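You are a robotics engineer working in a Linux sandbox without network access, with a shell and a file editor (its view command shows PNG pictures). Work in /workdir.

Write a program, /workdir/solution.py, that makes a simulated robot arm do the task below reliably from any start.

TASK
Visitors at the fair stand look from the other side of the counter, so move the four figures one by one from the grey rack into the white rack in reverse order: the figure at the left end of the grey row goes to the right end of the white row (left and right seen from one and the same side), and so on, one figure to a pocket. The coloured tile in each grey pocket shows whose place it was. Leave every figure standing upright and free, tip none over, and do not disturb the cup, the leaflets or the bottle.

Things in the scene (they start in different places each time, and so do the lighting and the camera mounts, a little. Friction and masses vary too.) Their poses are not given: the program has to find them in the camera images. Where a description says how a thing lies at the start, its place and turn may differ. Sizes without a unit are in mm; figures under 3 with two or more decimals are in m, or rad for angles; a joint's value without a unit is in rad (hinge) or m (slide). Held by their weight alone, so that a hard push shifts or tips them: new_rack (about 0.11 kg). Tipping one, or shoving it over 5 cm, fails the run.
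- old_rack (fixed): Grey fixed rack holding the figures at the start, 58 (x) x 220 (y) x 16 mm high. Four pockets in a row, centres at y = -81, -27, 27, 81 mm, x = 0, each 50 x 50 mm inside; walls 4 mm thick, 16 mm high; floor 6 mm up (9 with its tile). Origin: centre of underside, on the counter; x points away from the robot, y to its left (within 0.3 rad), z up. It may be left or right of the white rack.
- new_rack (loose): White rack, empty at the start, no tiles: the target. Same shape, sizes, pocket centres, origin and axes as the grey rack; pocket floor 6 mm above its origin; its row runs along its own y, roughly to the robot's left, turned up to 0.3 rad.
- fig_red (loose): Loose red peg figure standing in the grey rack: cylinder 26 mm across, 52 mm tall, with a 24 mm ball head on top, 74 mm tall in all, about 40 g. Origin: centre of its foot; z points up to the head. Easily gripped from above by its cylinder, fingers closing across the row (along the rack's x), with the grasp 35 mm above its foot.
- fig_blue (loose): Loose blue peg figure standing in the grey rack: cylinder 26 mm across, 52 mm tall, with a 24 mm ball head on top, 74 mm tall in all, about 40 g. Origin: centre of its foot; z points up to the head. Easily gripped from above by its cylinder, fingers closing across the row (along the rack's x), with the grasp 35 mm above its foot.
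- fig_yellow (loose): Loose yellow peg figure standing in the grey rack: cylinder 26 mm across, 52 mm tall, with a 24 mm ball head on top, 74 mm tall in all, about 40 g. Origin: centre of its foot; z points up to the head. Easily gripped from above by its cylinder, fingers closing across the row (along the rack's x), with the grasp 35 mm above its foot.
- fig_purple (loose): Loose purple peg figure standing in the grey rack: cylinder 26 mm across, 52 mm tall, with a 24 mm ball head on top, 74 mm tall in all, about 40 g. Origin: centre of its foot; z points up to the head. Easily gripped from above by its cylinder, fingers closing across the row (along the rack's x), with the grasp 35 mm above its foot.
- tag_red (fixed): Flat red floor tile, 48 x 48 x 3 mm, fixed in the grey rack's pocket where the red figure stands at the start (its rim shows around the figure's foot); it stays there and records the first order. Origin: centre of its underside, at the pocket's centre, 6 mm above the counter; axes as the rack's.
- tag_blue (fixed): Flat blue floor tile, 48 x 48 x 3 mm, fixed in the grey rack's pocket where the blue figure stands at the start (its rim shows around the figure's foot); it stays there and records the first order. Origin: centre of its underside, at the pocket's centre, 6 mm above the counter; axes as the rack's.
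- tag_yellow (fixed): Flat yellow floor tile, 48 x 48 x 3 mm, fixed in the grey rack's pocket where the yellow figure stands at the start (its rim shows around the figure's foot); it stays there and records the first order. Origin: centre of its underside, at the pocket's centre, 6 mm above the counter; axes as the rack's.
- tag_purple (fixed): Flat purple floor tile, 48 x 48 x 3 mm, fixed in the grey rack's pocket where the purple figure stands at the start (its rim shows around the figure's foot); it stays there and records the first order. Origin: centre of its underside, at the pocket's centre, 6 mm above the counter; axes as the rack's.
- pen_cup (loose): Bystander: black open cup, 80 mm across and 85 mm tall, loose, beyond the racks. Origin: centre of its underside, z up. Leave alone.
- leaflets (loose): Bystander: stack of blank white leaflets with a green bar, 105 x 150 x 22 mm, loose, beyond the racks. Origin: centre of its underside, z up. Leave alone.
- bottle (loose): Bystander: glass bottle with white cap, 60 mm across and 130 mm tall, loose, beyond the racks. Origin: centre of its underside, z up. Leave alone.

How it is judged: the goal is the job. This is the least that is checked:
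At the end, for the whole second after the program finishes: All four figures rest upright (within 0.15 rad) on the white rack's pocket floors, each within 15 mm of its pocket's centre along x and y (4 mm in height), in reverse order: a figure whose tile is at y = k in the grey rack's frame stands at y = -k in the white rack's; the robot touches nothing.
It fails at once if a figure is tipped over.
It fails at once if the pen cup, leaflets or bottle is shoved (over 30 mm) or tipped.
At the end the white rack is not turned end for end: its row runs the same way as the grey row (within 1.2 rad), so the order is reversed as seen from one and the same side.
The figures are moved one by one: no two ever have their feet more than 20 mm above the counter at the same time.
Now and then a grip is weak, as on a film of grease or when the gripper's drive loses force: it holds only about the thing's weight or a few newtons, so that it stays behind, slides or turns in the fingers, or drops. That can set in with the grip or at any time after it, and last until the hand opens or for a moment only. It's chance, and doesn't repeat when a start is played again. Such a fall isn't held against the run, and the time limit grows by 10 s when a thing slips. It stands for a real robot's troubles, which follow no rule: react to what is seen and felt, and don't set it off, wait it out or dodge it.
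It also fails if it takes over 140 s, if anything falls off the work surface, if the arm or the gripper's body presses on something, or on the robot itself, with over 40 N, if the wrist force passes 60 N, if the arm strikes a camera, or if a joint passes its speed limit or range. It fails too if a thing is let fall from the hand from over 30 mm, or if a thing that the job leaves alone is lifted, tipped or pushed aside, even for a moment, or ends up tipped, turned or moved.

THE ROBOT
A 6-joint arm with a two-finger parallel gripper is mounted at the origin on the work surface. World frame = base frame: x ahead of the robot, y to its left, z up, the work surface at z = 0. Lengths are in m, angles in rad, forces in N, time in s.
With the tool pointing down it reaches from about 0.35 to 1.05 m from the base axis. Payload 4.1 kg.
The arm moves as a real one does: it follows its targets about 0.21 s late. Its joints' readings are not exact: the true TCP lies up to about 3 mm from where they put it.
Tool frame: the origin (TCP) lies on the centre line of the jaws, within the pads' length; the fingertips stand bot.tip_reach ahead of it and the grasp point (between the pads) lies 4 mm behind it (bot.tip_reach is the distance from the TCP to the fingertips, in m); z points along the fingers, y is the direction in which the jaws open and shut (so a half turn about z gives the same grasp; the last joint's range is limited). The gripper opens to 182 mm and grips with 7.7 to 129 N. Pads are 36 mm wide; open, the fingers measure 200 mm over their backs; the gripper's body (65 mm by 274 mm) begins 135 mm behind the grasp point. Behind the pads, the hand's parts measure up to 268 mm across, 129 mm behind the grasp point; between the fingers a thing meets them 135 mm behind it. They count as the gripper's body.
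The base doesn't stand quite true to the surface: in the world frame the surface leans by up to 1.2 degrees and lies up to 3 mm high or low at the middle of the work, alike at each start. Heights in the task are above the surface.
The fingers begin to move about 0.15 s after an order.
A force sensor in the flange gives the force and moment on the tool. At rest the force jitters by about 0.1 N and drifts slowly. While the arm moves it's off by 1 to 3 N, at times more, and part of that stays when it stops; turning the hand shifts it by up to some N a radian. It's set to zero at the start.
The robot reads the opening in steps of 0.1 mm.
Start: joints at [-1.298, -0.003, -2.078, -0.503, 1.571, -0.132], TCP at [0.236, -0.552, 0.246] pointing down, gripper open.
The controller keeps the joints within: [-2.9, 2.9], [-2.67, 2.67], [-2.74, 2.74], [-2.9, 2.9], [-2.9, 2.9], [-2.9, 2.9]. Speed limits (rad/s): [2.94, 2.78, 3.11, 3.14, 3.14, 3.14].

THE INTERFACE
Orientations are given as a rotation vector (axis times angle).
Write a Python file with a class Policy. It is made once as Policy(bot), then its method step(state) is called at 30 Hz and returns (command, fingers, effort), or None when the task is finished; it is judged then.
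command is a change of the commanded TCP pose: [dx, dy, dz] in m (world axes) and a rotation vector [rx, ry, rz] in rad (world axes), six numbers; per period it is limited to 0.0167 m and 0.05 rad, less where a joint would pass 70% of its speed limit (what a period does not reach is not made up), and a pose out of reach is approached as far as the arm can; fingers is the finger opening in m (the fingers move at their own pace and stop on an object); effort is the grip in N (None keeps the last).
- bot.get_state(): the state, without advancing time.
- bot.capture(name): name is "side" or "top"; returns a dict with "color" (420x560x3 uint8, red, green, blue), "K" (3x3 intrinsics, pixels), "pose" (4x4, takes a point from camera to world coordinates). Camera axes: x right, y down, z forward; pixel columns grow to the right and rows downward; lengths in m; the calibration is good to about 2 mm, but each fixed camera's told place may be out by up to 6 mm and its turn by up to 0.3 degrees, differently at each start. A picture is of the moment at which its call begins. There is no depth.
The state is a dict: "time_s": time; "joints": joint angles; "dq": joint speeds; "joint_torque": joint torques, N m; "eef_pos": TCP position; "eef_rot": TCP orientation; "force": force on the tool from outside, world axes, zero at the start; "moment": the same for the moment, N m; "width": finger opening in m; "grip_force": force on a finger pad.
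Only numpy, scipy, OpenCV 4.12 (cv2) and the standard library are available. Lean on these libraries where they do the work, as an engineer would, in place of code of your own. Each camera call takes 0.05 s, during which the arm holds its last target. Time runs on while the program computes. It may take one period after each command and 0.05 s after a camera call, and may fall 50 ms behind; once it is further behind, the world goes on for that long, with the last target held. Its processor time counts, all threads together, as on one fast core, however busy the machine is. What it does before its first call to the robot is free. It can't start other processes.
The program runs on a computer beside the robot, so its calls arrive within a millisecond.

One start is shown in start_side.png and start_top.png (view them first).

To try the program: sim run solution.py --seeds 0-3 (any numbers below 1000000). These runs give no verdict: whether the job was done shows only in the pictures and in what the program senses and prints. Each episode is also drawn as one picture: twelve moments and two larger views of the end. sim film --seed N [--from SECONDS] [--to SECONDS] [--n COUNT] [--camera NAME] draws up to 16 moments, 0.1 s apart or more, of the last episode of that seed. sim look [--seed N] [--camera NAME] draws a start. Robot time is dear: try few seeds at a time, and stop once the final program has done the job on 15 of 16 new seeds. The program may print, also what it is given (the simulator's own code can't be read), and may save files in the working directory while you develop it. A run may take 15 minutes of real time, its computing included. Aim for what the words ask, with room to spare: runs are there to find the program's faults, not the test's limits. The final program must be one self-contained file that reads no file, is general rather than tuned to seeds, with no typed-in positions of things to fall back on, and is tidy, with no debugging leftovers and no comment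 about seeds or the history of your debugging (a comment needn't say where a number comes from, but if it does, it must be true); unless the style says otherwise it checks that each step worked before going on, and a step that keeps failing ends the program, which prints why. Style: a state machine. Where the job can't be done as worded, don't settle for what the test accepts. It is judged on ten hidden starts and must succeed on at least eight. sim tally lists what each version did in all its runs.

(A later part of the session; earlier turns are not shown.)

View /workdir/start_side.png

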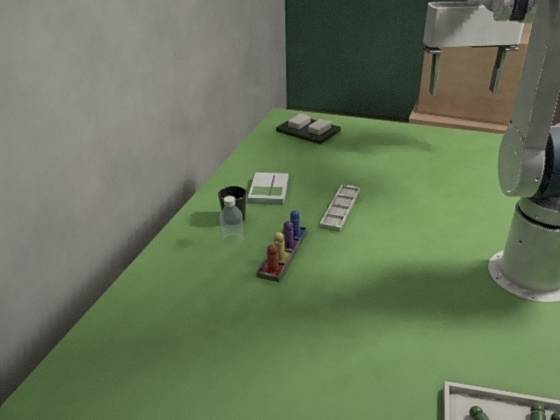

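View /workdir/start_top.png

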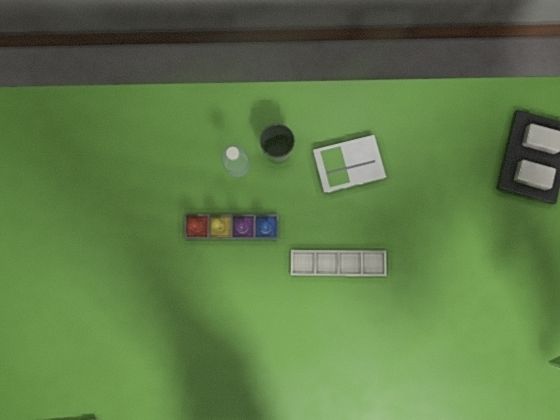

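```bash
cd /workdir; cat > solution.py <<'E'
"""Moves four peg figures from the grey rack into the white rack, in reverse order.

    look -> calibrate -> choose -> grasp -> lift -> carry -> place -> choose ... -> survey -> end

The cameras are first corrected by showing them the fingers. Each figure is then carried just above wall
height, round the racks, while the side camera watches it, and is lowered until it touches. A step that
fails raises a Setback, which leads to

    recover -> survey -> choose -> grasp, or stand_up for a figure that has fallen.
"""
from collections import Counter, deque

import cv2
import numpy as np
from scipy.optimize import minimize
from scipy.sparse.csgraph import dijkstra
from scipy.spatial.transform import Rotation

cv2.setNumThreads(1)

# Things (m).
RACK_HALF = np.array([0.029, 0.110])
RACK_HEIGHT = 0.016
POCKET_Y = (-0.081, -0.027, 0.027, 0.081)
POCKET_HALF = 0.025
WHITE_FLOOR, GREY_FLOOR = 0.006, 0.009
BODY_RADIUS, BODY_HEIGHT = 0.013, 0.052
HEAD_RADIUS, HEAD_CENTRE = 0.012, 0.062
FIGURE_HEIGHT = 0.074
TALL_BYSTANDER, LOW_BYSTANDER = 0.135, 0.03
# Hue (deg), its tolerance, and the least saturation.
HUES = {"red": (4, 24, 0.25), "yellow": (52, 20, 0.25), "blue": (205, 40, 0.2), "purple": (292, 42, 0.1)}

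# Robot (m, rad). The link lengths are fitted to the robot's own joint and TCP readings.
SHOULDER_HEIGHT, UPPER_ARM, FOREARM = 0.3116, 0.4483, 0.4265
SIDE_OFFSET, WRIST_LINK, TOOL_LENGTH = 0.0788, 0.2228, 0.3076
FLANGE_TO_TOOL = Rotation.from_matrix([[0, -1, 0], [0, 0, -1], [1, 0, 0]])
JOINT_RANGE = np.array([(-2.0, 2.0), (-1.5, 1.8), (-2.71, -0.4), (-2.7, 2.7), (0.5, 2.6), (-2.8, 0.3)])
INNER_REACH = 0.415
PAD_HALF_WIDTH, FINGER_THICKNESS, FINGER_LENGTH = 0.018, 0.008, 0.133
HAND_HALF = (0.033, 0.137)
RATE = 30
MAX_STEP, MAX_TURN = 0.016, 0.048

# Handling (m, m/s, rad, N, s).
GRIP_FORCE = 20.0
OPENING, NARROW_OPENING = 0.056, 0.042
GRASP_HEIGHT = 0.031  # TCP above the foot
CARRY_HEIGHT = 0.027  # foot above the counter
TRAVEL_HEIGHT = 0.16  # TCP of the empty hand
GATE_OFFSET = 0.059  # from a pocket to the spot beside the rack through which it is left or entered
ROUTE_CLEARANCE = 0.022
TRAVEL_SPEED, REACH_SPEED, CARRY_SPEED, NEAR_SPEED, TOUCH_SPEED = 0.42, 0.16, 0.16, 0.09, 0.010
TURN_SPEED = 1.2
TOUCH_FORCE, BUMP_FORCE = 3.0, 12.0
SLIDE_LIMIT, TURN_LIMIT = 0.006, 0.25
UPRIGHT = 0.2
PLACE_TOLERANCE = 0.014
MAX_SETBACKS = 5  # for each figure
TIME_LIMIT, SURVEY_TIME = 140.0, 8.0

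UP = np.array([0.0, 0.0, 1.0])
BOTH = np.array([-1.0, 1.0])
CAMERAS = ("top", "side")
FINE = 4  # supersampling of drawn silhouettes
RING = np.array([(np.cos(a), np.sin(a)) for a in np.linspace(0, 2 * np.pi, 21)])


class Setback(Exception):
    """A step went wrong, but the job can be taken up again."""


class GiveUp(Exception):
    """The job cannot be finished."""


# ---------------------------------------------------------------------------------------------- geometry

def unit(v):
    return v / np.linalg.norm(v)


def lattice(xs, ys, zs):
    return np.stack(np.meshgrid(xs, ys, zs, indexing="ij"), -1).reshape(-1, 3)


def chain(points):
    """The segments that join successive points."""
    return np.stack([points[:-1], points[1:]], 1)


def circle(centre, normal, radius):
    x, y, z = normal
    a, b, c = first = unit(np.array([0, -z, y] if abs(x) < 0.8 else [z, 0, -x]))
    return centre + radius * RING @ np.array([first, (y * c - z * b, z * a - x * c, x * b - y * a)])


def rectangle_edges(half_x, half_y, y, z):
    corners = np.array([(sx * half_x, y + sy * half_y, z) for sx, sy in ((1, 1), (-1, 1), (-1, -1), (1, -1), (1, 1))])
    return [chain(np.linspace(a, b, round(np.linalg.norm(b - a) / 0.006))) for a, b in chain(corners)]


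def about_z(angle):
    return Rotation.from_rotvec(angle * UP)


def hand_rotation(yaw, tilt=0.0):
    """The hand pointing down with its jaws moving along `yaw`, then tilted about that direction."""
    return about_z(yaw) * Rotation.from_matrix([[0, 1, 0], [1, 0, 0], [0, 0, -1]]) * Rotation.from_rotvec([0, tilt, 0])


def uprighting(axis):
    """The smallest rotation that makes `axis` vertical."""
    return Rotation.align_vectors([UP], [axis])[0]


def descend(cost, start, steps, evaluations=250):
    """Nelder-Mead search from `start`, with the given first step for each parameter."""
    start, steps = np.asarray(start, float), np.asarray(steps, float)
    simplex = np.vstack([np.zeros(len(steps)), np.eye(len(steps))])
    fit = minimize(lambda u: cost(start + u * steps), simplex[0], method="Nelder-Mead",
                   options=dict(initial_simplex=simplex, xatol=0.05, fatol=np.inf, maxfev=evaluations))
    return start + fit.x * steps


class Rack:
    RIM = np.vstack(rectangle_edges(*RACK_HALF, 0, RACK_HEIGHT)
                    + [e for y in POCKET_Y for e in rectangle_edges(POCKET_HALF, POCKET_HALF, y, RACK_HEIGHT)])
    BASE = rectangle_edges(*RACK_HALF, 0, 0)

    def __init__(self, x, y, z, yaw, floor=0.0):
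        self.origin, self.yaw, self.floor = np.array([x, y, z], float), yaw, floor
        c, s = np.cos(yaw), np.sin(yaw)
        self.axes = np.array([[c, -s, 0], [s, c, 0], [0, 0, 1]])

    def to_world(self, local):
        return self.origin + np.asarray(local) @ self.axes.T

    def to_local(self, point):
        return (np.asarray(point) - self.origin) @ self.axes

    def pocket(self, index):
        return self.to_world((0, POCKET_Y[index], self.floor))

    def covers(self, point):
        return bool(np.all(np.abs(self.to_local(point)[:2]) < RACK_HALF))

    def solid(self, margin=0.0):
        return self.to_world(lattice(BOTH * (RACK_HALF[0] + margin), BOTH * (RACK_HALF[1] + margin), (0, RACK_HEIGHT)))

    def pocket_solid(self, index):
        span = BOTH * POCKET_HALF
        return self.to_world(lattice(span, POCKET_Y[index] + span, (self.floor, RACK_HEIGHT)))

    def edges(self, view):
        """The rim, and the base of the outer walls that face the camera."""
        x, y, _ = self.to_local(view.centre)
        facing = (y > RACK_HALF[1], x < -RACK_HALF[0], y < -RACK_HALF[1], x > RACK_HALF[0])
        return self.to_world(np.vstack([self.RIM] + [e for e, seen in zip(self.BASE, facing) if seen]))


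class Figure:
    def __init__(self, foot, axis=UP):
        self.foot, self.axis = np.array(foot, float), unit(np.array(axis, float))

    @property
    def lean(self):
        return float(np.arccos(np.clip(self.axis[2], -1, 1)))

    def at(self, height):
        return self.foot + height * self.axis

    def solids(self, view):
        """The body, and the outline of the head as the view sees it."""
        head = self.at(HEAD_CENTRE)
        rim = circle(self.foot, self.axis, BODY_RADIUS)
        return [np.vstack([rim, rim + BODY_HEIGHT * self.axis]), circle(head, unit(head - view.centre), HEAD_RADIUS)]

    def edges(self, view):
        """The head's outline (counted twice), the body's sides, and the halves of its rims that show."""
        sight = unit(self.at(HEAD_CENTRE) - view.centre)
        head = chain(circle(self.at(HEAD_CENTRE), sight, HEAD_RADIUS))
        side = BODY_RADIUS * unit(np.cross(self.axis, sight) + 1e-9)
        spine = chain(np.linspace(self.foot, self.at(BODY_HEIGHT), 10))
        rim = chain(circle(self.foot, self.axis, BODY_RADIUS))
        depth = (rim.mean(1) - self.foot) @ sight
        return np.vstack([head, head, spine + side, spine - side, rim[depth * (self.axis @ sight) >= 0],
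                          rim[depth < 0] + BODY_HEIGHT * self.axis])


def finger_solids(state, tip_reach, length, margin=0.0):
    """The last `length` of both fingers, grown by `margin` at the sides and the tips."""
    xs = BOTH * (PAD_HALF_WIDTH + margin)
    ys = state["width"] / 2 + np.array([-margin, FINGER_THICKNESS + margin])
    zs = (tip_reach - length, tip_reach + margin)
    rotation = Rotation.from_rotvec(state["eef_rot"])
    return [state["eef_pos"] + rotation.apply(lattice(xs, side * ys, zs)) for side in BOTH]


# ------------------------------------------------------------------------------------------------ vision

class View:
    """A picture with its camera model; `shift` is the hand-eye correction in pixels."""

    def __init__(self, shots, shift=0.0):
        self.rgb = np.mean([s["color"] for s in shots], axis=0, dtype=np.float32)
        self.K = np.array(shots[0]["K"], float)
        self.K[:2, 2] += shift
        pose = np.array(shots[0]["pose"], float)
        self.axes, self.centre = pose[:3, :3], pose[:3, 3]
        self._hsv, self._gradient, self._masks = None, None, {}

    def project(self, points):
        p = (np.asarray(points) - self.centre) @ self.axes @ self.K.T
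        return p[..., :2] / p[..., 2:]

    def on_plane(self, pixels, z):
        pixels = np.asarray(pixels, float)
        rays = np.concatenate([pixels, np.ones_like(pixels[..., :1])], -1) @ np.linalg.inv(self.K).T @ self.axes.T
        return self.centre + rays * (z - self.centre[2]) / rays[..., 2:]

    def sample(self, image, points):
        """The image's values where a 2-D array of world points appears."""
        return cv2.remap(image.astype(np.float32), self.project(points).astype(np.float32), None, cv2.INTER_LINEAR)

    def outside(self, solids):
        mask = np.ones(self.rgb.shape[:2], np.uint8)
        for solid in solids:
            cv2.fillConvexPoly(mask, cv2.convexHull(np.round(self.project(solid)).astype(np.int32)), 0)
        return mask > 0

    def colour_mask(self, colour):
        if self._hsv is None:
            self._hsv = cv2.split(cv2.cvtColor(self.rgb, cv2.COLOR_RGB2HSV))
        if colour not in self._masks:
            (hue, sat, val), (middle, tolerance, least) = self._hsv, HUES[colour]
            off = np.abs(hue - middle)
            mask = (sat > least) & (sat * val > 6) & (np.minimum(off, 360 - off) < tolerance)
            self._masks[colour] = cv2.morphologyEx(mask.astype(np.uint8), cv2.MORPH_OPEN, np.ones((3, 3))) > 0
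        return self._masks[colour]

    def coloured(self):
        return np.any([self.colour_mask(colour) for colour in HUES], axis=0)

    def greenness(self):
        r, g, b = cv2.split(self.rgb)
        return g - (r + b) / 2

    def edge_support(self, segments):
        """How clearly the picture shows edges along the given short 3-D segments (0 to 1)."""
        if self._gradient is None:
            # The cameras blur colour more than brightness, so its gradient is weighted up.
            channels = cv2.cvtColor(self.rgb, cv2.COLOR_RGB2YCrCb) * np.float32([1, 2.5, 2.5])
            self._gradient = [cv2.Scharr(channels, -1, dx, 1 - dx, scale=1 / 32) for dx in (1, 0)]
        ends = self.project(segments)
        along = ends[:, 1] - ends[:, 0]
        length = np.linalg.norm(along, axis=1) + 1e-9
        middle = ends.mean(1)[None].astype(np.float32)
        du, dv = (cv2.remap(g, middle, None, cv2.INTER_CUBIC)[0] for g in self._gradient)
        across = np.linalg.norm(du * along[:, 1:] - dv * along[:, :1], axis=1) / length
        return float(across / (across + 15) @ length / length.sum())


class Window:
    """A square cut from a view, in which convex solids can be drawn."""

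    def __init__(self, view, point, half):
        self.view, self.size = view, 2 * half
        self.corner = np.round(view.project(point)).astype(int) - half

    def cut(self, image):
        move = np.float32([[1, 0, -self.corner[0]], [0, 1, -self.corner[1]]])
        return cv2.warpAffine(image.astype(np.float32), move, (self.size, self.size))

    def draw(self, solids):
        """Share of each pixel that the solids (arrays of corner points) cover."""
        canvas = np.zeros((self.size * FINE,) * 2, np.uint8)
        for solid in solids:
            fine = (self.view.project(solid) - self.corner + 0.5) * FINE - 0.5
            cv2.fillConvexPoly(canvas, cv2.convexHull(np.round(fine * 16).astype(np.int32)), 255, shift=4)
        return cv2.resize(canvas, (self.size, self.size), interpolation=cv2.INTER_AREA) / np.float32(255)


class Evidence:
    """Scores poses of one figure by its colour and its edges.

    The tile of the same colour proves nothing, and neither does a lack of colour behind an occluder.
    """

    PRESENT = 0.08  # least colour score of a figure that is really there

    def __init__(self, views, colour, near, tile, occluders=()):
        self.views, self.layers = views, []
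        for view in views:
            window = Window(view, near, 36)
            own = window.cut(view.colour_mask(colour))
            weight = (own * (1 - cv2.dilate(window.draw([tile]), np.ones((3, 3))))
                      - 0.25 * (1 - own) * (1 - window.draw(occluders)))
            full_area = 2 * BODY_RADIUS * FIGURE_HEIGHT * (view.K[0, 0] / np.linalg.norm(near - view.centre)) ** 2
            self.layers.append((window, weight / full_area))

    def colour(self, figure):
        return np.mean([(w.draw(figure.solids(w.view)) * weight).sum() for w, weight in self.layers])

    def score(self, figure):
        return 0.5 * self.colour(figure) + np.mean([v.edge_support(figure.edges(v)) for v in self.views])

    def fit_standing(self, foot, reach):
        """The best upright pose within `reach` of the given foot."""
        def cost(xy):
            return -self.score(Figure((*xy, foot[2])))

        span = np.arange(-reach, reach + 1e-6, 0.003)
        start = min((foot[:2] + (dx, dy) for dx in span for dy in span), key=cost)
        return Figure((*descend(cost, start, (0.0015, 0.0015), 30), foot[2]))

    def fit_fallen(self, middle, heading, ground):
        """The best leaning or lying pose about `middle`, with the head towards or away from `heading`."""
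        def posed(p):
            axis = np.array([np.sin(p[4]) * np.cos(p[3]), np.sin(p[4]) * np.sin(p[3]), np.cos(p[4])])
            return Figure(p[:3] - axis * FIGURE_HEIGHT / 2, axis)

        def cost(p, measure):
            figure = posed(p)
            lowest = min(figure.foot[2] - BODY_RADIUS * abs(np.sin(p[4])), figure.at(HEAD_CENTRE)[2] - HEAD_RADIUS)
            return 20 * max(ground - 0.002 - lowest, 0) - measure(figure)

        rough = descend(lambda p: cost(p, self.colour), (*middle, heading, np.pi / 2), (0.01, 0.01, 0.01, 0.3, -0.3), 120)
        flipped = np.r_[rough[:3], rough[3] + np.pi, np.pi - rough[4]]
        fits = [descend(lambda p: cost(p, self.score), start, (0.003, 0.003, 0.003, 0.12, 0.12), 130)
                for start in (rough, flipped)]
        return posed(min(fits, key=lambda p: cost(p, self.score)))


def spot_rack(top, likeness):
    """Rough (x, y, yaw) of the rack-sized patch that stands out best in `likeness` (0 to 1), or None."""
    cell = 0.003
    height, width = likeness.shape
    seen = top.on_plane([(0, 0), (width, 0), (0, height), (width, height)], RACK_HEIGHT)
    xs, ys = (np.arange(seen[:, i].min(), seen[:, i].max(), cell) for i in (0, 1))
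    plan = top.sample(likeness, lattice(xs, ys, [RACK_HEIGHT]).reshape(len(xs), len(ys), 3))
    offsets = np.arange(-45, 46) * cell
    patch = lattice(offsets, offsets, [0]).reshape(len(offsets), len(offsets), 3)
    best_match, best = 0.45, None
    for yaw in np.arange(-0.6, 0.61, 0.06):
        beyond = (np.abs(Rack(0, 0, 0, yaw).to_local(patch)[..., :2]) - RACK_HALF).max(-1)
        inner, rim = beyond < 0, (beyond > 0.002) & (beyond < 0.014)
        match = cv2.filter2D(plan, -1, (inner / inner.sum() - rim / rim.sum()).astype(np.float32))
        i, j = np.unravel_index(match.argmax(), match.shape)
        if match[i, j] > best_match:
            best_match, best = match[i, j], (xs[i], ys[j], yaw)
    return best


def spot_grey_rack(top):
    found = spot_rack(top, cv2.dilate(top.coloured().astype(np.uint8), np.ones((3, 3))))
    return found and Rack(found[0], found[1], 0.0, found[2], GREY_FLOOR)


def spot_white_rack(top, grey):
    pale = np.clip(1.3 - top.greenness() / 20, 0, 1) * (top.rgb.min(2) > 60)
    found = spot_rack(top, np.maximum(pale, top.coloured()) * top.outside([grey.solid(0.005)]))
    return found and Rack(found[0], found[1], 0.0, found[2], WHITE_FLOOR)


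def read_tiles(top, grey):
    """The colour that fills each pocket of the grey rack."""
    window = Window(top, grey.origin, 64)
    pockets = [window.draw([grey.pocket_solid(i)]) for i in range(len(POCKET_Y))]
    return [max(HUES, key=lambda c: (window.cut(top.colour_mask(c)) * pocket).sum()) for pocket in pockets]


def fit_rack(views, rough, z=None):
    """Fits a rack's edges in the top view, and in the side view too unless its height `z` is known."""
    def cost(pose, used):
        rack = Rack(*pose)
        return -np.mean([v.edge_support(rack.edges(v)) for v in used])

    top = views[0]
    start = top.on_plane(top.project(rough.origin), z or 0.0)
    nudges = lattice(np.linspace(-0.004, 0.004, 5), np.linspace(-0.006, 0.006, 7), np.linspace(-0.04, 0.04, 5))
    pose = min((np.r_[start + (dx, dy, 0), rough.yaw + turn] for dx, dy, turn in nudges), key=lambda p: cost(p, [top]))
    if z is not None:
        return Rack(*descend(lambda p: cost(p, [top]), pose, (0.001, 0.001, 0, 0.01)), rough.floor)
    pixel = top.project(pose[:3])
    pose = min((np.r_[top.on_plane(pixel, h), pose[3]] for h in np.arange(-0.012, 0.0121, 0.001)),
               key=lambda p: cost(p, views))
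    return Rack(*descend(lambda p: cost(p, views), pose, (0.0015, 0.0015, 0.0015, 0.015)), rough.floor)


def finger_shift(views, states, tip_reach):
    """Pixel shift from where a camera should show the fingers to where it does, or None if that is unclear.

    The views show the still hand at different openings, so whatever differs from their median is finger.
    """
    search = 10
    window = Window(views[0], states[0]["eef_pos"], 64)
    cuts = np.array([window.cut(v.rgb) for v in views])
    match, area = 0, 0
    for change, state in zip(np.abs(cuts - np.median(cuts, axis=0)).max(3), states):
        inner = window.draw(finger_solids(state, tip_reach, 0.045))
        around = window.draw(finger_solids(state, tip_reach, 0.045, margin=0.005)) - inner
        template = (inner - around * inner.sum() / around.sum())[search:-search, search:-search]
        match = match + cv2.matchTemplate(np.clip((change - 3) / 22, 0, 1), template, cv2.TM_CCORR)
        area += inner.sum()
    _, clarity, _, peak = cv2.minMaxLoc(cv2.resize(match / area, None, fx=8, fy=8, interpolation=cv2.INTER_CUBIC))
    return (np.array(peak) + 0.5) / 8 - 0.5 - search if clarity > 0.25 else None


# ---------------------------------------------------------------------------------------------- planning

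def reachable(position, rotation):
    """Whether the arm can take the pose with its joints in range and its wrist well off the counter."""
    wrist = position - TOOL_LENGTH * rotation.apply(UP)
    radius = np.hypot(*wrist[:2])
    if radius < 0.2:
        return False
    q1 = np.arctan2(wrist[1], wrist[0]) - np.arcsin(SIDE_OFFSET / radius)
    pitch, q5, roll = (about_z(-q1) * rotation * FLANGE_TO_TOOL.inv()).as_euler("YZY")
    ahead = np.sqrt(radius ** 2 - SIDE_OFFSET ** 2) - WRIST_LINK * np.sin(pitch)
    height = wrist[2] - WRIST_LINK * np.cos(pitch)
    above = height - SHOULDER_HEIGHT
    bend = np.arccos(np.clip((ahead ** 2 + above ** 2 - UPPER_ARM ** 2 - FOREARM ** 2) / (2 * UPPER_ARM * FOREARM), -1, 1))
    q2 = np.arctan2(ahead, above) - np.arctan2(FOREARM * np.sin(bend), UPPER_ARM + FOREARM * np.cos(bend))
    joints = np.array([q1, q2, -bend, pitch - q2 - bend, q5, -roll])
    return bool(height > 0.2 and ahead > 0.16 and np.all((joints > JOINT_RANGE[:, 0]) & (joints < JOINT_RANGE[:, 1])))


def straight(start, end):
    """The pose at each share of the way between two (position, rotation) poses."""
    turn = (end[1] * start[1].inv()).as_rotvec()
    return lambda s: (start[0] + s * (end[0] - start[0]), Rotation.from_rotvec(s * turn) * start[1])


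def round_base(start, end):
    """Like `straight`, but swinging round the robot's base."""
    first, last = (np.arctan2(p[1], p[0]) for p, _ in (start, end))
    inner = straight(*((about_z(-a).apply(p), about_z(-a) * r) for a, (p, r) in ((first, start), (last, end))))

    def pose(s):
        swing, (position, rotation) = about_z(first + s * (last - first)), inner(s)
        return swing.apply(position), swing * rotation
    return pose


def hand_points(opening, tip_reach):
    """Points on the fingers and the gripper's body, in the tool frame."""
    across = opening / 2 + np.array([0, FINGER_THICKNESS])
    fingers = lattice(np.linspace(*BOTH * PAD_HALF_WIDTH, 7), np.r_[across, -across],
                      np.linspace(tip_reach, -FINGER_LENGTH, 20))
    body = lattice(BOTH * HAND_HALF[0], np.linspace(*BOTH * HAND_HALF[1], 25), -FINGER_LENGTH - np.linspace(0, 0.1, 6))
    return np.vstack([fingers, body])


class Terrain:
    """Height map of whatever stands on the counter."""

    CELL = 0.004
    XS, YS = np.arange(0.2, 1.0, CELL), np.arange(-0.6, 0.6, CELL)
    GRID = lattice(XS, YS, [0]).reshape(len(XS), len(YS), 3)

    def __init__(self, bystanders, racks, figures):
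        self.height = bystanders.copy()
        wide = bystanders > 0
        for rack in racks:
            covered = (np.abs(rack.to_local(self.GRID)[..., :2]) < RACK_HALF).all(-1)
            self.height[covered] = np.maximum(self.height[covered], RACK_HEIGHT)
        for figure in figures:
            ends = [tuple(self.index(figure.at(h)))[::-1] for h in (0.005, HEAD_CENTRE)]
            covered = cv2.line(np.zeros(wide.shape, np.uint8), *ends, 1, round(2 * BODY_RADIUS / self.CELL)) > 0
            top = max(figure.foot[2], figure.at(HEAD_CENTRE)[2]) + BODY_RADIUS
            self.height[covered] = np.maximum(self.height[covered], top)
            wide |= covered
        # Things that stand as high as the fingers get a wider berth than the racks' walls.
        blocked = (self.height > 0) | (cv2.dilate(wide.astype(np.uint8), np.ones((5, 5))) > 0)
        self.room = cv2.distanceTransform((~blocked).astype(np.uint8), cv2.DIST_L2, 5) * self.CELL
        self.room[np.linalg.norm(self.GRID, axis=2) < INNER_REACH] = 0

    @classmethod
    def bystanders(cls, top, known):
        """Heights of all that is neither counter nor one of the known solids."""
        foreign = ((top.greenness() < 10) & top.outside(known)).astype(np.uint8)
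        foreign = cv2.morphologyEx(foreign, cv2.MORPH_OPEN, np.ones((3, 3)))
        _, labels, stats, _ = cv2.connectedComponentsWithStats(foreign)
        # The bottle shows only as its small cap, and the cup is black.
        tall = (foreign > 0) & ((stats[labels, cv2.CC_STAT_AREA] < 1200) | (top.rgb.max(2) < 40))
        high = np.any([top.sample(tall, cls.GRID + z * UP) > 0.5 for z in (0.07, TALL_BYSTANDER)], axis=0)
        high = cv2.dilate(high.astype(np.uint8), cv2.getStructuringElement(cv2.MORPH_ELLIPSE, (11, 11)))
        return np.maximum(high * TALL_BYSTANDER, (top.sample(foreign, cls.GRID) > 0.5) * LOW_BYSTANDER)

    def index(self, points):
        cells = np.round((np.asarray(points)[..., :2] - (self.XS[0], self.YS[0])) / self.CELL).astype(int)
        return np.moveaxis(np.clip(cells, 0, (len(self.XS) - 1, len(self.YS) - 1)), -1, 0)

    def room_at(self, points):
        return self.room[tuple(self.index(points))]

    def headroom(self, points):
        return float((points[:, 2] - self.height[tuple(self.index(points))]).min())

    def route(self, start, goal):
        """Corners of the shortest way over free counter between two points, or None."""
        free = (self.room > ROUTE_CLEARANCE + 0.01).astype(np.uint8)
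        outlines = cv2.findContours(free, cv2.RETR_LIST, cv2.CHAIN_APPROX_SIMPLE)[0]
        corners = np.vstack([cv2.approxPolyDP(c, 1.5, True)[:, 0] for c in outlines])
        nodes = np.vstack([start[:2], goal[:2], self.GRID[corners[:, 1], corners[:, 0], :2]])
        detour = sum(np.linalg.norm(nodes - end, axis=1) for end in nodes[:2])
        nodes = nodes[detour < detour[0] + 0.25]
        lines = np.linspace(nodes[:, None], nodes[None], 100)
        # A corner costs as much as 3 cm of way.
        cost = np.linalg.norm(nodes[:, None] - nodes[None], axis=2) + 0.03
        _, previous = dijkstra(cost * (self.room_at(lines).min(0) >= ROUTE_CLEARANCE), indices=1, return_predecessors=True)
        if previous[0] < 0:
            return None
        way = [0]
        while way[-1] != 1:
            way.append(previous[way[-1]])
        return list(nodes[way])

    def free_spots(self, near):
        """Roomy spots well within reach, the nearest first."""
        spots = self.GRID[::10, ::10].reshape(-1, 3)
        spots = spots[(self.room_at(spots) > 0.045) & (np.linalg.norm(spots, axis=1) > INNER_REACH + 0.03)]
        return spots[np.argsort(np.linalg.norm(spots[:, :2] - near[:2], axis=1))[:12]]


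# ------------------------------------------------------------------------------------------------ motion

class Arm:
    """Keeps track of the commanded pose. Its moves are generators that yield one command a period."""

    def __init__(self, state):
        self.forces = deque(maxlen=10)
        self.sense(state)
        self.position, self.rotation = self.measured
        self.opening = state["width"]

    def sense(self, state):
        self.state = state
        self.forces.append(np.array(state["force"]))

    @property
    def measured(self):
        return np.array(self.state["eef_pos"]), Rotation.from_rotvec(self.state["eef_rot"])

    @property
    def jolt(self):
        """The change of force over the last third of a second, which leaves out the sensor's slow errors."""
        return self.forces[-1] - self.forces[0]

    def command(self, position, rotation):
        step, turn = position - self.position, (rotation * self.rotation.inv()).as_rotvec()
        scale = 1 / max(1, np.linalg.norm(step) / MAX_STEP, np.linalg.norm(turn) / MAX_TURN)
        self.position = self.position + scale * step
        self.rotation = Rotation.from_rotvec(scale * turn) * self.rotation
        return scale * np.r_[step, turn], self.opening, GRIP_FORCE

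    def hold(self, seconds):
        for _ in range(round(seconds * RATE)):
            yield self.command(self.position, self.rotation)

    def halt(self, back=0.0):
        """Takes back the part of the command that the arm has not followed yet."""
        position, rotation = self.measured
        for _ in range(10):
            yield self.command(position + back, rotation)

    def move(self, position, rotation=None, speed=NEAR_SPEED, path=straight, alarm=None):
        """Goes to a pose. Halts and returns False if `alarm` goes off; a bump is a setback."""
        pose = path((self.position, self.rotation), (position, self.rotation if rotation is None else rotation))
        probes = [pose(s) for s in np.linspace(0, 1, 9)]
        seconds = 8 * max(max(np.linalg.norm(q - p) / speed, (b * a.inv()).magnitude() / TURN_SPEED)
                          for (p, a), (q, b) in zip(probes, probes[1:]))
        pace = np.convolve(np.ones(int(seconds * RATE) + 1), np.ones(8))
        for share in np.cumsum(pace) / pace.sum():
            yield self.command(*pose(share))
            if alarm and alarm():
                yield from self.halt()
                return False
            if np.linalg.norm(self.jolt) > BUMP_FORCE:
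                yield from self.halt()
                raise Setback("the hand bumped into something")
        return True

    def settle(self):
        """Waits for the arm to arrive, and makes up once for any command that was cut short."""
        for _ in range(2):
            for _ in range(RATE):
                yield self.command(self.position, self.rotation)
                position, rotation = self.measured
                if (np.linalg.norm(position - self.position) < 0.002 and np.abs(self.state["dq"]).max() < 0.03
                        and (rotation * self.rotation.inv()).magnitude() < 0.01):
                    return
            goal = self.position, self.rotation
            self.position, self.rotation = self.measured
            yield from self.move(*goal)
        raise Setback("the arm did not reach its pose")

    def creep(self, offset, speed=TOUCH_SPEED):
        """Moves slowly by `offset`, and returns whether something stopped it."""
        direction = unit(offset)
        self.forces.clear()
        end = self.position + offset
        steps = np.linspace(self.position, end, int(np.linalg.norm(offset) / speed * RATE) + 2)
        for position in [*steps, *[end] * 6]:
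            yield self.command(position, self.rotation)
            if -self.jolt @ direction > TOUCH_FORCE:
                yield from self.halt(back=-0.0005 * direction)
                return True
        return False

    def set_fingers(self, opening):
        """Opens or closes the fingers, and waits until they arrive or hold something."""
        closing, self.opening = opening < self.state["width"], opening
        for _ in range(2 * RATE):
            yield self.command(self.position, self.rotation)
            if abs(self.state["width"] - opening) < 0.001 or (closing and self.state["grip_force"] > GRIP_FORCE / 2):
                return


# ----------------------------------------------------------------------------------------- state machine

class Policy:
    """Each state is a generator that yields commands and returns the next state, or None at the end."""

    def __init__(self, bot):
        self.bot = bot
        self.arm = self.home = None
        self.first_shots = self.first_top = None
        self.shifts = {}  # camera -> hand-eye correction
        self.grey = self.white = self.bystanders = self.terrain = None
        self.tiles = []  # colour of each grey pocket
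        self.figures = {}  # colour -> where it was last seen or set down
        self.surveyed = False  # nothing has been moved since both cameras saw it all
        self.colour = None  # the figure being moved
        self.grasp_pose = None
        self.grip = None  # the held figure, in the tool frame
        self.stops = []  # feet positions along the carry
        self.carry_height = CARRY_HEIGHT
        self.last_watched = 0.0
        self.setbacks = Counter()
        self.machine = self.run()

    def step(self, state):
        if self.arm is None:
            self.arm = Arm(state)
            self.home = self.arm.measured
        self.arm.sense(state)
        return next(self.machine, None)

    def run(self):
        state = self.look
        while state:
            try:
                state = yield from state()
            except Setback as why:
                self.report(f"{state.__name__}: {why}")
                self.setbacks[self.colour] += 1
                if self.setbacks[self.colour] > MAX_SETBACKS:
                    return self.report("giving up: the same step keeps failing")
                state = self.recover if self.figures else self.look
            except GiveUp as why:
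                return self.report(f"giving up: {why}")

    # States.

    def look(self):
        """Finds the racks roughly and reads the first order from the tiles."""
        yield from self.park()
        self.first_shots = [self.shoot(camera, 3) for camera in CAMERAS]
        self.spot_racks(View(self.first_shots[0]))
        return self.calibrate

    def calibrate(self):
        """Shows the fingers to both cameras between the racks, then measures the scene with the corrections."""
        middle = (self.grey.origin + self.white.origin) / 2 + TRAVEL_HEIGHT * UP
        openings = [0.11, 0.075, 0.04]
        found = {camera: [] for camera in CAMERAS}
        for yaw, tilt in ((-0.4, 0.65), (0.0, 0.65), (0.4, 0.65)):
            self.arm.opening = openings[0]
            yield from self.arm.move(middle, hand_rotation(yaw, tilt), TRAVEL_SPEED, round_base)
            yield from self.arm.settle()
            states, views = [], []
            for opening in openings:
                yield from self.arm.set_fingers(opening)
                states.append(self.bot.get_state())
                views.append([View(self.shoot(camera, 1)) for camera in CAMERAS])
            for camera, series in zip(CAMERAS, zip(*views)):
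                shift = finger_shift(series, states, self.bot.tip_reach)
                if shift is not None:
                    found[camera].append(shift)
            openings.reverse()
        for camera, shifts in found.items():
            if not shifts:
                raise Setback(f"the {camera} camera did not see the fingers")
            self.shifts[camera] = np.median(shifts, axis=0)

        views = [View(shots, self.shifts[camera]) for camera, shots in zip(CAMERAS, self.first_shots)]
        self.first_top = views[0]
        self.spot_racks(views[0])
        self.grey, self.white = fit_rack(views, self.grey), fit_rack(views, self.white)
        self.figures = {colour: self.evidence(views, colour, self.grey.pocket(i)).fit_standing(self.grey.pocket(i), 0.009)
                        for i, colour in enumerate(self.tiles)}
        known = [rack.solid(0.012) for rack in (self.grey, self.white)]
        self.bystanders = Terrain.bystanders(views[0], known + [s for f in self.figures.values() for s in f.solids(views[0])])
        return self.choose

    def choose(self):
        """Takes strays first, then the row from the end nearest the side camera, which keeps each in view."""
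        yield from ()
        waiting = [colour for colour in reversed(self.tiles) if not self.in_place(colour, self.figures[colour])]
        if not waiting:
            if not self.surveyed and self.arm.state["time_s"] < TIME_LIMIT - SURVEY_TIME:
                return self.survey
            return self.report("done: all four figures stand in the white rack in reverse order")
        self.colour = min(waiting, key=lambda c: (self.figures[c].lean < UPRIGHT, self.grey.covers(self.figures[c].foot)))
        others = [figure for colour, figure in self.figures.items() if colour != self.colour]
        self.terrain = Terrain(self.bystanders, (self.grey, self.white), others)
        self.surveyed = False
        self.grasp_pose = self.plan_grasp()
        return self.grasp if self.grasp_pose else self.stand_up

    def grasp(self):
        position, rotation = self.grasp_pose
        self.plan_carry()
        self.arm.opening = OPENING
        yield from self.travel(position, rotation)
        yield from self.arm.move(position + 0.05 * UP, speed=REACH_SPEED * 1.5)
        yield from self.arm.move(position)
        yield from self.arm.settle()
        yield from self.close_on(self.figures[self.colour])
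        return self.lift

    def lift(self):
        start = self.stops[0]
        yield from self.arm.move(*self.carrying(self.raised(start), self.arm.rotation))
        yield from self.arm.settle()
        self.check_grip()
        return self.carry

    def carry(self):
        """Follows the planned stops. Between the racks the jaws are turned to let the side camera see in."""
        for stop in self.stops[1:]:
            entering = stop is self.stops[-1]
            at_wall = entering or self.terrain.room_at(self.held().foot) == 0
            if entering:
                yield from self.arm.settle()
                self.check_grip()
            yaw = self.white.yaw if np.linalg.norm(stop - self.stops[-1]) < 2 * GATE_OFFSET else self.open_view_yaw(stop)
            goal = self.carrying(self.raised(stop), self.arm.rotation if at_wall and not entering else hand_rotation(yaw))
            while not (yield from self.arm.move(*goal, NEAR_SPEED if at_wall else CARRY_SPEED, alarm=self.grip_alarm)):
                self.check_grip()
        yield from self.arm.settle()
        self.check_grip()
        return self.place

    def place(self):
        pocket = self.target(self.colour)
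        miss = yield from self.put_down(pocket)
        if miss is not None and abs(miss) < SLIDE_LIMIT:
            self.white.origin[2] += miss
        evidence = self.evidence([self.view("side")], self.colour, pocket, self.fingers())
        seen = evidence.fit_standing(self.target(self.colour), 0.006)
        if evidence.colour(seen) < Evidence.PRESENT:
            raise Setback("the figure is not seen standing in its pocket")
        self.figures[self.colour] = Figure(self.target(self.colour))
        yield from self.withdraw()
        return self.choose

    def recover(self):
        """Sets down whatever is still held at the nearest safe spot, and takes the hand away."""
        if self.grip and self.holding():
            self.grip = self.see_grip(thorough=True) or self.grip
            foot = self.held().foot
            if self.terrain.room_at(foot) < BODY_RADIUS + 0.004:
                foot = min(self.stops, key=lambda stop: np.linalg.norm((stop - foot)[:2]))
            yield from self.put_down(self.supported(foot))
        self.grip = None
        yield from self.withdraw()
        return self.survey

    def survey(self):
        """Parks the arm and finds the white rack and every figure anew."""
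        yield from self.park()
        views = [self.view(camera, 2) for camera in CAMERAS]
        white = spot_white_rack(views[0], self.grey)
        if white is None:
            raise Setback("the white rack is not seen")
        self.white = fit_rack(views, white, self.white.origin[2])
        self.figures = {colour: self.find_figure(views, colour) for colour in self.tiles}
        self.surveyed = True
        return self.choose

    def stand_up(self):
        """Grips a figure that cannot be taken from above with a slanted hand, and stands it on free counter."""
        figure = self.figures[self.colour]
        (position, rotation), spot, turned, height = self.plan_stand_up(figure)
        approach = rotation.apply(UP)
        self.stops = [spot]
        self.arm.opening = NARROW_OPENING
        yield from self.travel(position - 0.06 * approach, rotation)
        yield from self.arm.move(position - 0.06 * approach, speed=REACH_SPEED)
        yield from self.arm.move(position - 0.012 * approach)
        yield from self.arm.settle()
        if (yield from self.arm.creep(0.012 * approach, 1.5 * TOUCH_SPEED)):
            yield from self.arm.move(self.arm.position + 0.001 * UP)
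        yield from self.close_on(figure)
        over = self.carrying(spot, turned)[0]
        for goal in (((*position[:2], height), rotation), ((*over[:2], height), turned)):
            if not (yield from self.arm.move(np.array(goal[0]), goal[1], CARRY_SPEED, alarm=lambda: not self.holding())):
                raise Setback("the figure was lost")
        yield from self.arm.settle()
        self.grip = self.see_grip(thorough=True) or self.grip
        yield from self.put_down(spot)
        yield from self.withdraw()
        return self.survey

    # Moves that several states share.

    def travel(self, position, rotation):
        """Swings the empty hand to travel height above a position."""
        yield from self.arm.move(np.r_[position[:2], TRAVEL_HEIGHT], rotation, TRAVEL_SPEED, round_base)

    def park(self):
        if np.linalg.norm(self.arm.position - self.home[0]) > 0.001:
            yield from self.arm.move(*self.home, TRAVEL_SPEED, round_base)
            yield from self.arm.hold(0.2)

    def withdraw(self):
        """Backs the fingers out along their own length, then rises to travel height."""
        if self.arm.position[2] < TRAVEL_HEIGHT - 0.001:
            yield from self.arm.set_fingers(max(self.arm.opening, NARROW_OPENING))
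            yield from self.arm.move(self.arm.position - 0.055 * self.arm.rotation.apply(UP), speed=REACH_SPEED)
            yield from self.arm.move(np.r_[self.arm.position[:2], TRAVEL_HEIGHT], speed=REACH_SPEED * 1.5)

    def close_on(self, figure):
        for opening in np.arange(self.arm.opening, 2 * BODY_RADIUS, -0.003):
            self.arm.opening = opening
            yield self.arm.command(self.arm.position, self.arm.rotation)
        yield from self.arm.set_fingers(0.0)
        yield from self.arm.hold(0.1)
        if not self.holding():
            raise Setback(f"the fingers closed to {self.arm.state['width'] * 1000:.0f} mm, not on the figure")
        # The jaws bring the figure into their middle plane.
        position, rotation = self.arm.measured
        self.grip = Figure(*(rotation.inv().apply([figure.foot - position, figure.axis]) * (1, 0, 1)))

    def put_down(self, spot):
        """Stands the held figure on a spot and lets go. Returns how far above the spot it touched, or None."""
        figure = self.held()
        rotation = self.arm.rotation
        if figure.lean > UPRIGHT:
            level = uprighting(figure.axis) * rotation
            rotation = level if reachable(*self.carrying(spot, level)) else rotation
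        height = max(figure.foot[2] - spot[2], 0)
        if rotation is not self.arm.rotation or np.linalg.norm((figure.foot - spot)[:2]) > 0.003:
            yield from self.arm.move(*self.carrying(spot + height * UP, rotation))
        height = min(height, 0.007)
        yield from self.arm.move(*self.carrying(spot + height * UP, rotation))
        # A weak grip gives way without a felt touch, so the descent also ends a little below the spot.
        touched = yield from self.arm.creep(-(height + 0.007) * UP)
        miss = self.held().foot[2] - spot[2] if touched else None
        self.figures[self.colour], self.grip = Figure(spot), None
        yield from self.arm.set_fingers(OPENING if rotation.apply(UP)[2] < -0.95 else NARROW_OPENING)
        return miss

    # Senses.

    def shoot(self, camera, count):
        return [self.bot.capture(camera) for _ in range(count)]

    def view(self, camera, count=1):
        return View(self.shoot(camera, count), self.shifts[camera])

    def fingers(self, state=None):
        return finger_solids(state or self.arm.state, self.bot.tip_reach, FINGER_LENGTH)

    def evidence(self, views, colour, foot, occluders=()):
        tile = self.grey.pocket_solid(self.tiles.index(colour))
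        return Evidence(views, colour, foot + 0.025 * UP, tile, occluders)

    def spot_racks(self, top):
        self.grey = spot_grey_rack(top)
        self.white = self.grey and spot_white_rack(top, self.grey)
        if self.white is None:
            raise Setback("the racks are not both seen")
        self.tiles = read_tiles(top, self.grey)
        if len(set(self.tiles)) < len(HUES):
            raise Setback(f"the tiles read {self.tiles}")

    def find_figure(self, views, colour):
        """The best of: upright in its own grey pocket, or in any pose where the top view shows its colour anew."""
        top = views[0]
        start = self.grey.pocket(self.tiles.index(colour))
        before = cv2.dilate(self.first_top.colour_mask(colour).astype(np.uint8), np.ones((5, 5))) > 0
        _, labels, stats, centres = cv2.connectedComponentsWithStats((top.colour_mask(colour) & ~before).astype(np.uint8))
        areas = np.r_[0, stats[1:, cv2.CC_STAT_AREA]]
        guesses = []
        if areas.max() < 250:
            evidence = self.evidence(views, colour, start)
            guesses.append((evidence, evidence.fit_standing(start, 0.012)))
        if areas.max() > 15:
            foot = self.supported(top.on_plane(centres[areas.argmax()], FIGURE_HEIGHT / 2))
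            evidence = self.evidence(views, colour, foot)
            guesses.append((evidence, evidence.fit_standing(foot, 0.009)))
            if not self.plainly_standing(*guesses[-1], areas.max()):
                patch = top.on_plane(np.argwhere(labels == areas.argmax())[:, ::-1], foot[2] + BODY_RADIUS)
                longest = np.linalg.svd(patch - patch.mean(0), full_matrices=False)[2][0]
                fallen = evidence.fit_fallen(patch.mean(0), np.arctan2(longest[1], longest[0]), self.ground(foot))
                guesses.append((evidence, fallen))
        evidence, figure = max(guesses, key=lambda guess: guess[0].score(guess[1]))
        if evidence.colour(figure) < Evidence.PRESENT:
            raise Setback(f"the {colour} figure is not seen")
        return figure

    @staticmethod
    def plainly_standing(evidence, figure, patch_area):
        """Whether an upright pose accounts for the whole patch of colour in the top view."""
        window = evidence.layers[0][0]
        outline = cv2.dilate(window.draw(figure.solids(window.view)), np.ones((3, 3)))
        return patch_area < outline.sum() and evidence.colour(figure) > 2.5 * Evidence.PRESENT

    def holding(self):
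        return HEAD_RADIUS < self.arm.state["width"] < 2 * BODY_RADIUS + 0.004

    def held(self, grip=None, state=None):
        """Where a figure with the given pose in the tool frame is in the world."""
        grip, state = grip or self.grip, state or self.arm.state
        foot, axis = Rotation.from_rotvec(state["eef_rot"]).apply([grip.foot, grip.axis])
        return Figure(state["eef_pos"] + foot, axis)

    def see_grip(self, thorough=False):
        """The figure's pose in the tool frame as the side camera shows it, or None if it does not."""
        state = self.bot.get_state()
        view = self.view("side")
        near = min(self.fingers(state), key=lambda finger: np.linalg.norm(finger.mean(0) - view.centre))
        evidence = self.evidence([view], self.colour, self.held(state=state).foot, [near])

        def slipped(slide, turn):
            swing = Rotation.from_rotvec([0, turn, 0])
            return Figure(swing.apply(self.grip.at(-slide)), swing.apply(self.grip.axis))

        def cost(p):
            # A slip has to explain the picture clearly better than no slip does.
            return 0.8 * abs(p[0]) + 0.06 * abs(p[1]) - evidence.score(self.held(slipped(*p), state))

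        turns = np.linspace(-0.8, 0.8, 9) if thorough else [0.0]
        best = min(((slide, turn) for slide in np.arange(-0.005, 0.036, 0.0025) for turn in turns), key=cost)
        grip = slipped(*(descend(cost, best, (0.0015, 0.1), 30) if thorough else best))
        return grip if evidence.colour(self.held(grip, state)) > Evidence.PRESENT else None

    def grip_fault(self, look):
        """What is wrong with the grip, if anything."""
        if not self.holding():
            return "the figure was lost"
        if self.arm.state["grip_force"] < GRIP_FORCE / 2:
            return "the grip has lost its force"
        if self.arm.state["width"] < BODY_RADIUS + HEAD_RADIUS - 0.0005:
            return "the figure has slid to its head"
        if look:
            self.last_watched = self.arm.state["time_s"]
            seen = self.see_grip()
            if seen and np.linalg.norm(seen.foot - self.grip.foot) > SLIDE_LIMIT:
                return "the figure has moved in the fingers"
        return None

    def grip_alarm(self):
        return self.grip_fault(look=self.arm.state["time_s"] - self.last_watched > 0.24)

    def check_grip(self):
        fault = self.grip_fault(look=True)
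        if fault:
            raise Setback(fault)

    # Places and plans.

    def target(self, colour):
        return self.white.pocket(len(POCKET_Y) - 1 - self.tiles.index(colour))

    def in_place(self, colour, figure):
        off = (figure.foot - self.target(colour)) @ self.white.axes
        return figure.lean < UPRIGHT and np.abs(off[:2]).max() < PLACE_TOLERANCE and abs(off[2]) < 0.007

    def ground(self, point):
        """Height of the counter, from the heights of the two racks."""
        origins = np.array(sorted((self.grey.origin, self.white.origin), key=lambda origin: origin[1]))
        return float(np.interp(point[1], origins[:, 1], origins[:, 2]))

    def rack_at(self, point):
        return next((rack for rack in (self.grey, self.white) if rack.covers(point)), None)

    def supported(self, point):
        """The point on the pocket floor or the counter below a point."""
        rack = self.rack_at(point)
        return np.r_[point[:2], rack.origin[2] + rack.floor if rack else self.ground(point)]

    def raised(self, stop):
        return np.r_[stop[:2], self.ground(stop) + self.carry_height]

    def carrying(self, foot, rotation):
        """The hand pose that puts the held figure's foot at a point."""
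        return foot - rotation.apply(self.grip.foot), rotation

    def open_view_yaw(self, point):
        """The yaw of the jaws at which the side camera looks straight between them."""
        sight = point - self.first_shots[1][0]["pose"][:3, 3]
        return np.arctan2(sight[0], -sight[1])

    def fits(self, position, rotation, points, margin):
        lowered = position - self.ground(position) * UP
        return self.terrain.headroom(lowered + rotation.apply(points)) > margin and reachable(position, rotation)

    def plan_grasp(self):
        """A pose from which the chosen figure can be gripped straight from above, or None."""
        figure = self.figures[self.colour]
        if figure.lean > UPRIGHT:
            return None
        position, rack = figure.at(GRASP_HEIGHT), self.rack_at(figure.foot)
        if rack and reachable(position, hand_rotation(rack.yaw)):
            return position, hand_rotation(rack.yaw)
        points = hand_points(OPENING + 0.008, self.bot.tip_reach)
        for turn in (0, -0.4, 0.4, -0.8, 0.8, -1.2, -1.6, -2.0):
            rotation = hand_rotation(self.open_view_yaw(position) + turn)
            if self.fits(position, rotation, points, 0.003):
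                return position, rotation
        return None

    def gates(self, foot):
        """Spots of free counter from which a figure's place is left or entered, the robot's side first."""
        rack = self.rack_at(foot)
        if rack:
            spots = [rack.to_world((side * GATE_OFFSET, rack.to_local(foot)[1], 0)) for side in BOTH]
        else:
            spots = [foot, *sorted(circle(foot, UP, 0.02), key=lambda spot: -self.terrain.room_at(spot))[:1]]
        return [spot for spot in spots if self.terrain.room_at(spot) >= ROUTE_CLEARANCE]

    def plan_carry(self):
        """A low way round the racks if there is one, else a straight one above everything."""
        start, goal = self.figures[self.colour].foot, self.target(self.colour)
        for colour, figure in self.figures.items():
            if colour != self.colour and np.linalg.norm((figure.foot - goal)[:2]) < POCKET_HALF:
                raise GiveUp(f"the {colour} figure stands in the {self.colour} figure's pocket")
        ways = (self.terrain.route(leave, enter) for leave in self.gates(start) for enter in self.gates(goal))
        way = next((way for way in ways if way), [])
        self.stops = [start, *(self.supported(np.r_[xy, 0]) for xy in way if np.any(xy != start[:2])), goal]
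        self.carry_height = CARRY_HEIGHT if way else GREY_FLOOR + FIGURE_HEIGHT + 0.015

    def plan_stand_up(self, figure):
        """The grasp pose, the spot to stand the figure on, the hand's rotation there, and the height to turn at."""
        points = hand_points(NARROW_OPENING, self.bot.tip_reach)
        spots = [self.supported(spot) for spot in self.terrain.free_spots(figure.foot)]
        for position, rotation in self.slanted_grasps(figure):
            before = position - 0.06 * rotation.apply(UP)
            approach = [position, (position + before) / 2, before, np.r_[before[:2], TRAVEL_HEIGHT]]
            if not all(self.fits(p, rotation, points, 0.002) for p in approach):
                continue
            foot = rotation.inv().apply(figure.foot - position)
            level = uprighting(figure.axis) * rotation
            for spot in spots:
                for swing in (0, -0.7, 0.7, -1.4, 1.4):
                    turned = about_z(swing) * level
                    end = spot - turned.apply(foot)
                    after = end - 0.055 * turned.apply(UP)
                    if not all(self.fits(p, turned, points, 0.008) for p in (end, after, np.r_[after[:2], TRAVEL_HEIGHT])):
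                        continue
                    with_figure = np.vstack([points, foot])
                    for height in (0.075, 0.11, TRAVEL_HEIGHT):
                        pose = straight((np.r_[position[:2], height], rotation), (np.r_[end[:2], height], turned))
                        if all(self.fits(*pose(s), with_figure, 0.02) for s in np.linspace(0, 1, 12)):
                            return (position, rotation), spot, turned, height
        raise GiveUp(f"the {self.colour} figure lies where the hand cannot take it")

    def slanted_grasps(self, figure):
        """Grasps across the body, the best first: the hand leans towards the head by about half the figure's lean."""
        fallen = figure.lean > UPRIGHT
        towards = figure.axis if fallen else figure.foot
        heading = np.arctan2(towards[1], towards[0])
        slants = [figure.lean * share for share in (0.45, 0.3, 0.6, 0.15)] if fallen else (0.35, 0.6)
        for slant in slants:
            for height in (0.03, 0.038, 0.022):
                for side in BOTH:
                    rotation = hand_rotation(heading + side * np.pi / 2, side * slant)
                    depth = self.bot.tip_reach * np.cos(slant) + PAD_HALF_WIDTH * np.sin(slant)
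                    # The pads' lowest corners reach a little past the figure's axis.
                    for reach in (0.009, 0.005, 0.002):
                        yield figure.at(height) + (depth - reach) * np.sin(figure.lean) * UP, rotation

    def report(self, text):
        print(f"[{self.arm.state['time_s']:5.1f} s] {self.colour or 'start'}: {text}")
E
cat > t3.py <<'E'
import pickle,glob
from solution import *
S,L=pickle.load(open('d3/p9371.pkl','rb'))
print(np.mean([reachable(s['eef_pos'],Rotation.from_rotvec(s['eef_rot'])) for s,_,_ in L[::10]]))
for sd in BOTH: print(hand_rotation(0+sd*np.pi/2,sd*.5).apply(UP))
print([ (r,reachable(np.array([r,0,.058]),hand_rotation(0))) for r in (.39,.4,.405,.41,.415)])
# offline plans on saved starts
class B: tip_reach=.008
O=[]
import time
for f in sorted(glob.glob('data/g*')):
    d=pickle.load(open(f,'rb'));P=Policy(B);P.first_shots=[d[c] for c in CAMERAS];top=View(d['top']);P.spot_racks(top)
    P.figures={c:Figure(P.grey.pocket(i)) for i,c in enumerate(P.tiles)}
    P.bystanders=Terrain.bystanders(top,[r.solid(.012) for r in(P.grey,P.white)]+[s for f in P.figures.values() for s in f.solids(top)])
    o=[];im=None;t=time.time()
    for c in P.tiles[::-1]:
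        P.colour=c;P.terrain=Terrain(P.bystanders,(P.grey,P.white),[g for k,g in P.figures.items() if k!=c])
        if im is None: im=cv2.cvtColor((np.sqrt(P.terrain.height/.14)*255).astype(np.uint8),cv2.COLOR_GRAY2BGR)
        g=P.plan_grasp();P.plan_carry();o.append((g is not None,len(P.stops),round(float(sum(np.linalg.norm(np.diff(P.stops,axis=0),axis=1))),2)))
        cv2.polylines(im,[P.terrain.index(np.array(P.stops)).T[:,::-1].astype(np.int32)],False,(0,0,255))
        P.figures[c]=Figure(P.target(c))
    print(o,round(time.time()-t,2));O.append(im[::-1,::-1])
cv2.imwrite('v.png',np.vstack([np.hstack(O[i*6:i*6+6]) for i in range(4)]))
E
python3 t3.py
```

View /workdir/v.png

```text
1.0
[-4.79425539e-01 -1.06453854e-16 -8.77582562e-01]
[-4.79425539e-01  1.06453854e-16 -8.77582562e-01]
[(0.39, False), (0.4, False), (0.405, False), (0.41, False), (0.415, True)]
[(True, 4, 0.62), (True, 5, 0.52), (True, 5, 0.41), (True, 5, 0.31)] 0.04
[(True, 5, 0.65), (True, 5, 0.54), (True, 5, 0.44), (True, 5, 0.35)] 0.04
[(True, 4, 0.29), (True, 4, 0.4), (True, 4, 0.5), (True, 4, 0.61)] 0.04
[(True, 5, 0.8), (True, 5, 0.7), (True, 5, 0.59), (True, 4, 0.49)] 0.04
[(True, 9, 0.91), (True, 8, 0.93), (True, 6, 0.48), (True, 4, 0.37)] 0.05
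[(True, 5, 0.7), (True, 5, 0.61), (True, 5, 0.53), (True, 5, 0.46)] 0.03
[(True, 6, 0.25), (True, 6, 0.36), (True, 6, 0.46), (True, 9, 0.78)] 0.04
[(True, 6, 0.33), (True, 6, 0.44), (True, 6, 0.55), (True, 10, 0.88)] 0.04
[(True, 8, 0.97), (True, 8, 0.97), (True, 5, 0.54), (True, 4, 0.44)] 0.05
[(True, 2, 0.73), (True, 5, 0.75), (True, 5, 0.64), (True, 5, 0.54)] 0.07
[(True, 10, 0.86), (True, 8, 0.83), (True, 6, 0.43), (True, 6, 0.32)] 0.05
[(True, 4, 0.52), (True, 4, 0.42), (True, 4, 0.31), (True, 4, 0.2)] 0.03
[(True, 7, 0.99), (True, 7, 0.99), (True, 4, 0.57), (True, 4, 0.47)] 0.04
[(True, 5, 0.51), (True, 5, 0.61), (True, 5, 0.71), (True, 5, 0.81)] 0.04
[(True, 10, 0.8), (True, 6, 0.48), (True, 6, 0.37), (True, 6, 0.26)] 0.03
[(True, 5, 0.25), (True, 5, 0.34), (True, 5, 0.44), (True, 5, 0.55)] 0.03
[(True, 4, 0.4), (True, 4, 0.51), (True, 6, 0.62), (True, 6, 0.73)] 0.04
[(True, 4, 0.27), (True, 5, 0.37), (True, 5, 0.48), (True, 5, 0.59)] 0.04
[(True, 5, 0.72), (True, 5, 0.62), (True, 5, 0.52), (True, 5, 0.43)] 0.04
[(True, 4, 0.33), (True, 4, 0.44), (True, 5, 0.55), (True, 5, 0.65)] 0.04
[(True, 4, 0.3), (True, 4, 0.38), (True, 8, 0.8), (True, 8, 0.79)] 0.03
[(True, 10, 0.88), (True, 6, 0.56), (True, 6, 0.45), (True, 6, 0.34)] 0.05
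[(True, 5, 0.29), (True, 5, 0.38), (True, 5, 0.48), (True, 5, 0.59)] 0.04
[(True, 5, 0.39), (True, 5, 0.5), (True, 5, 0.6), (True, 5, 0.71)] 0.04
```

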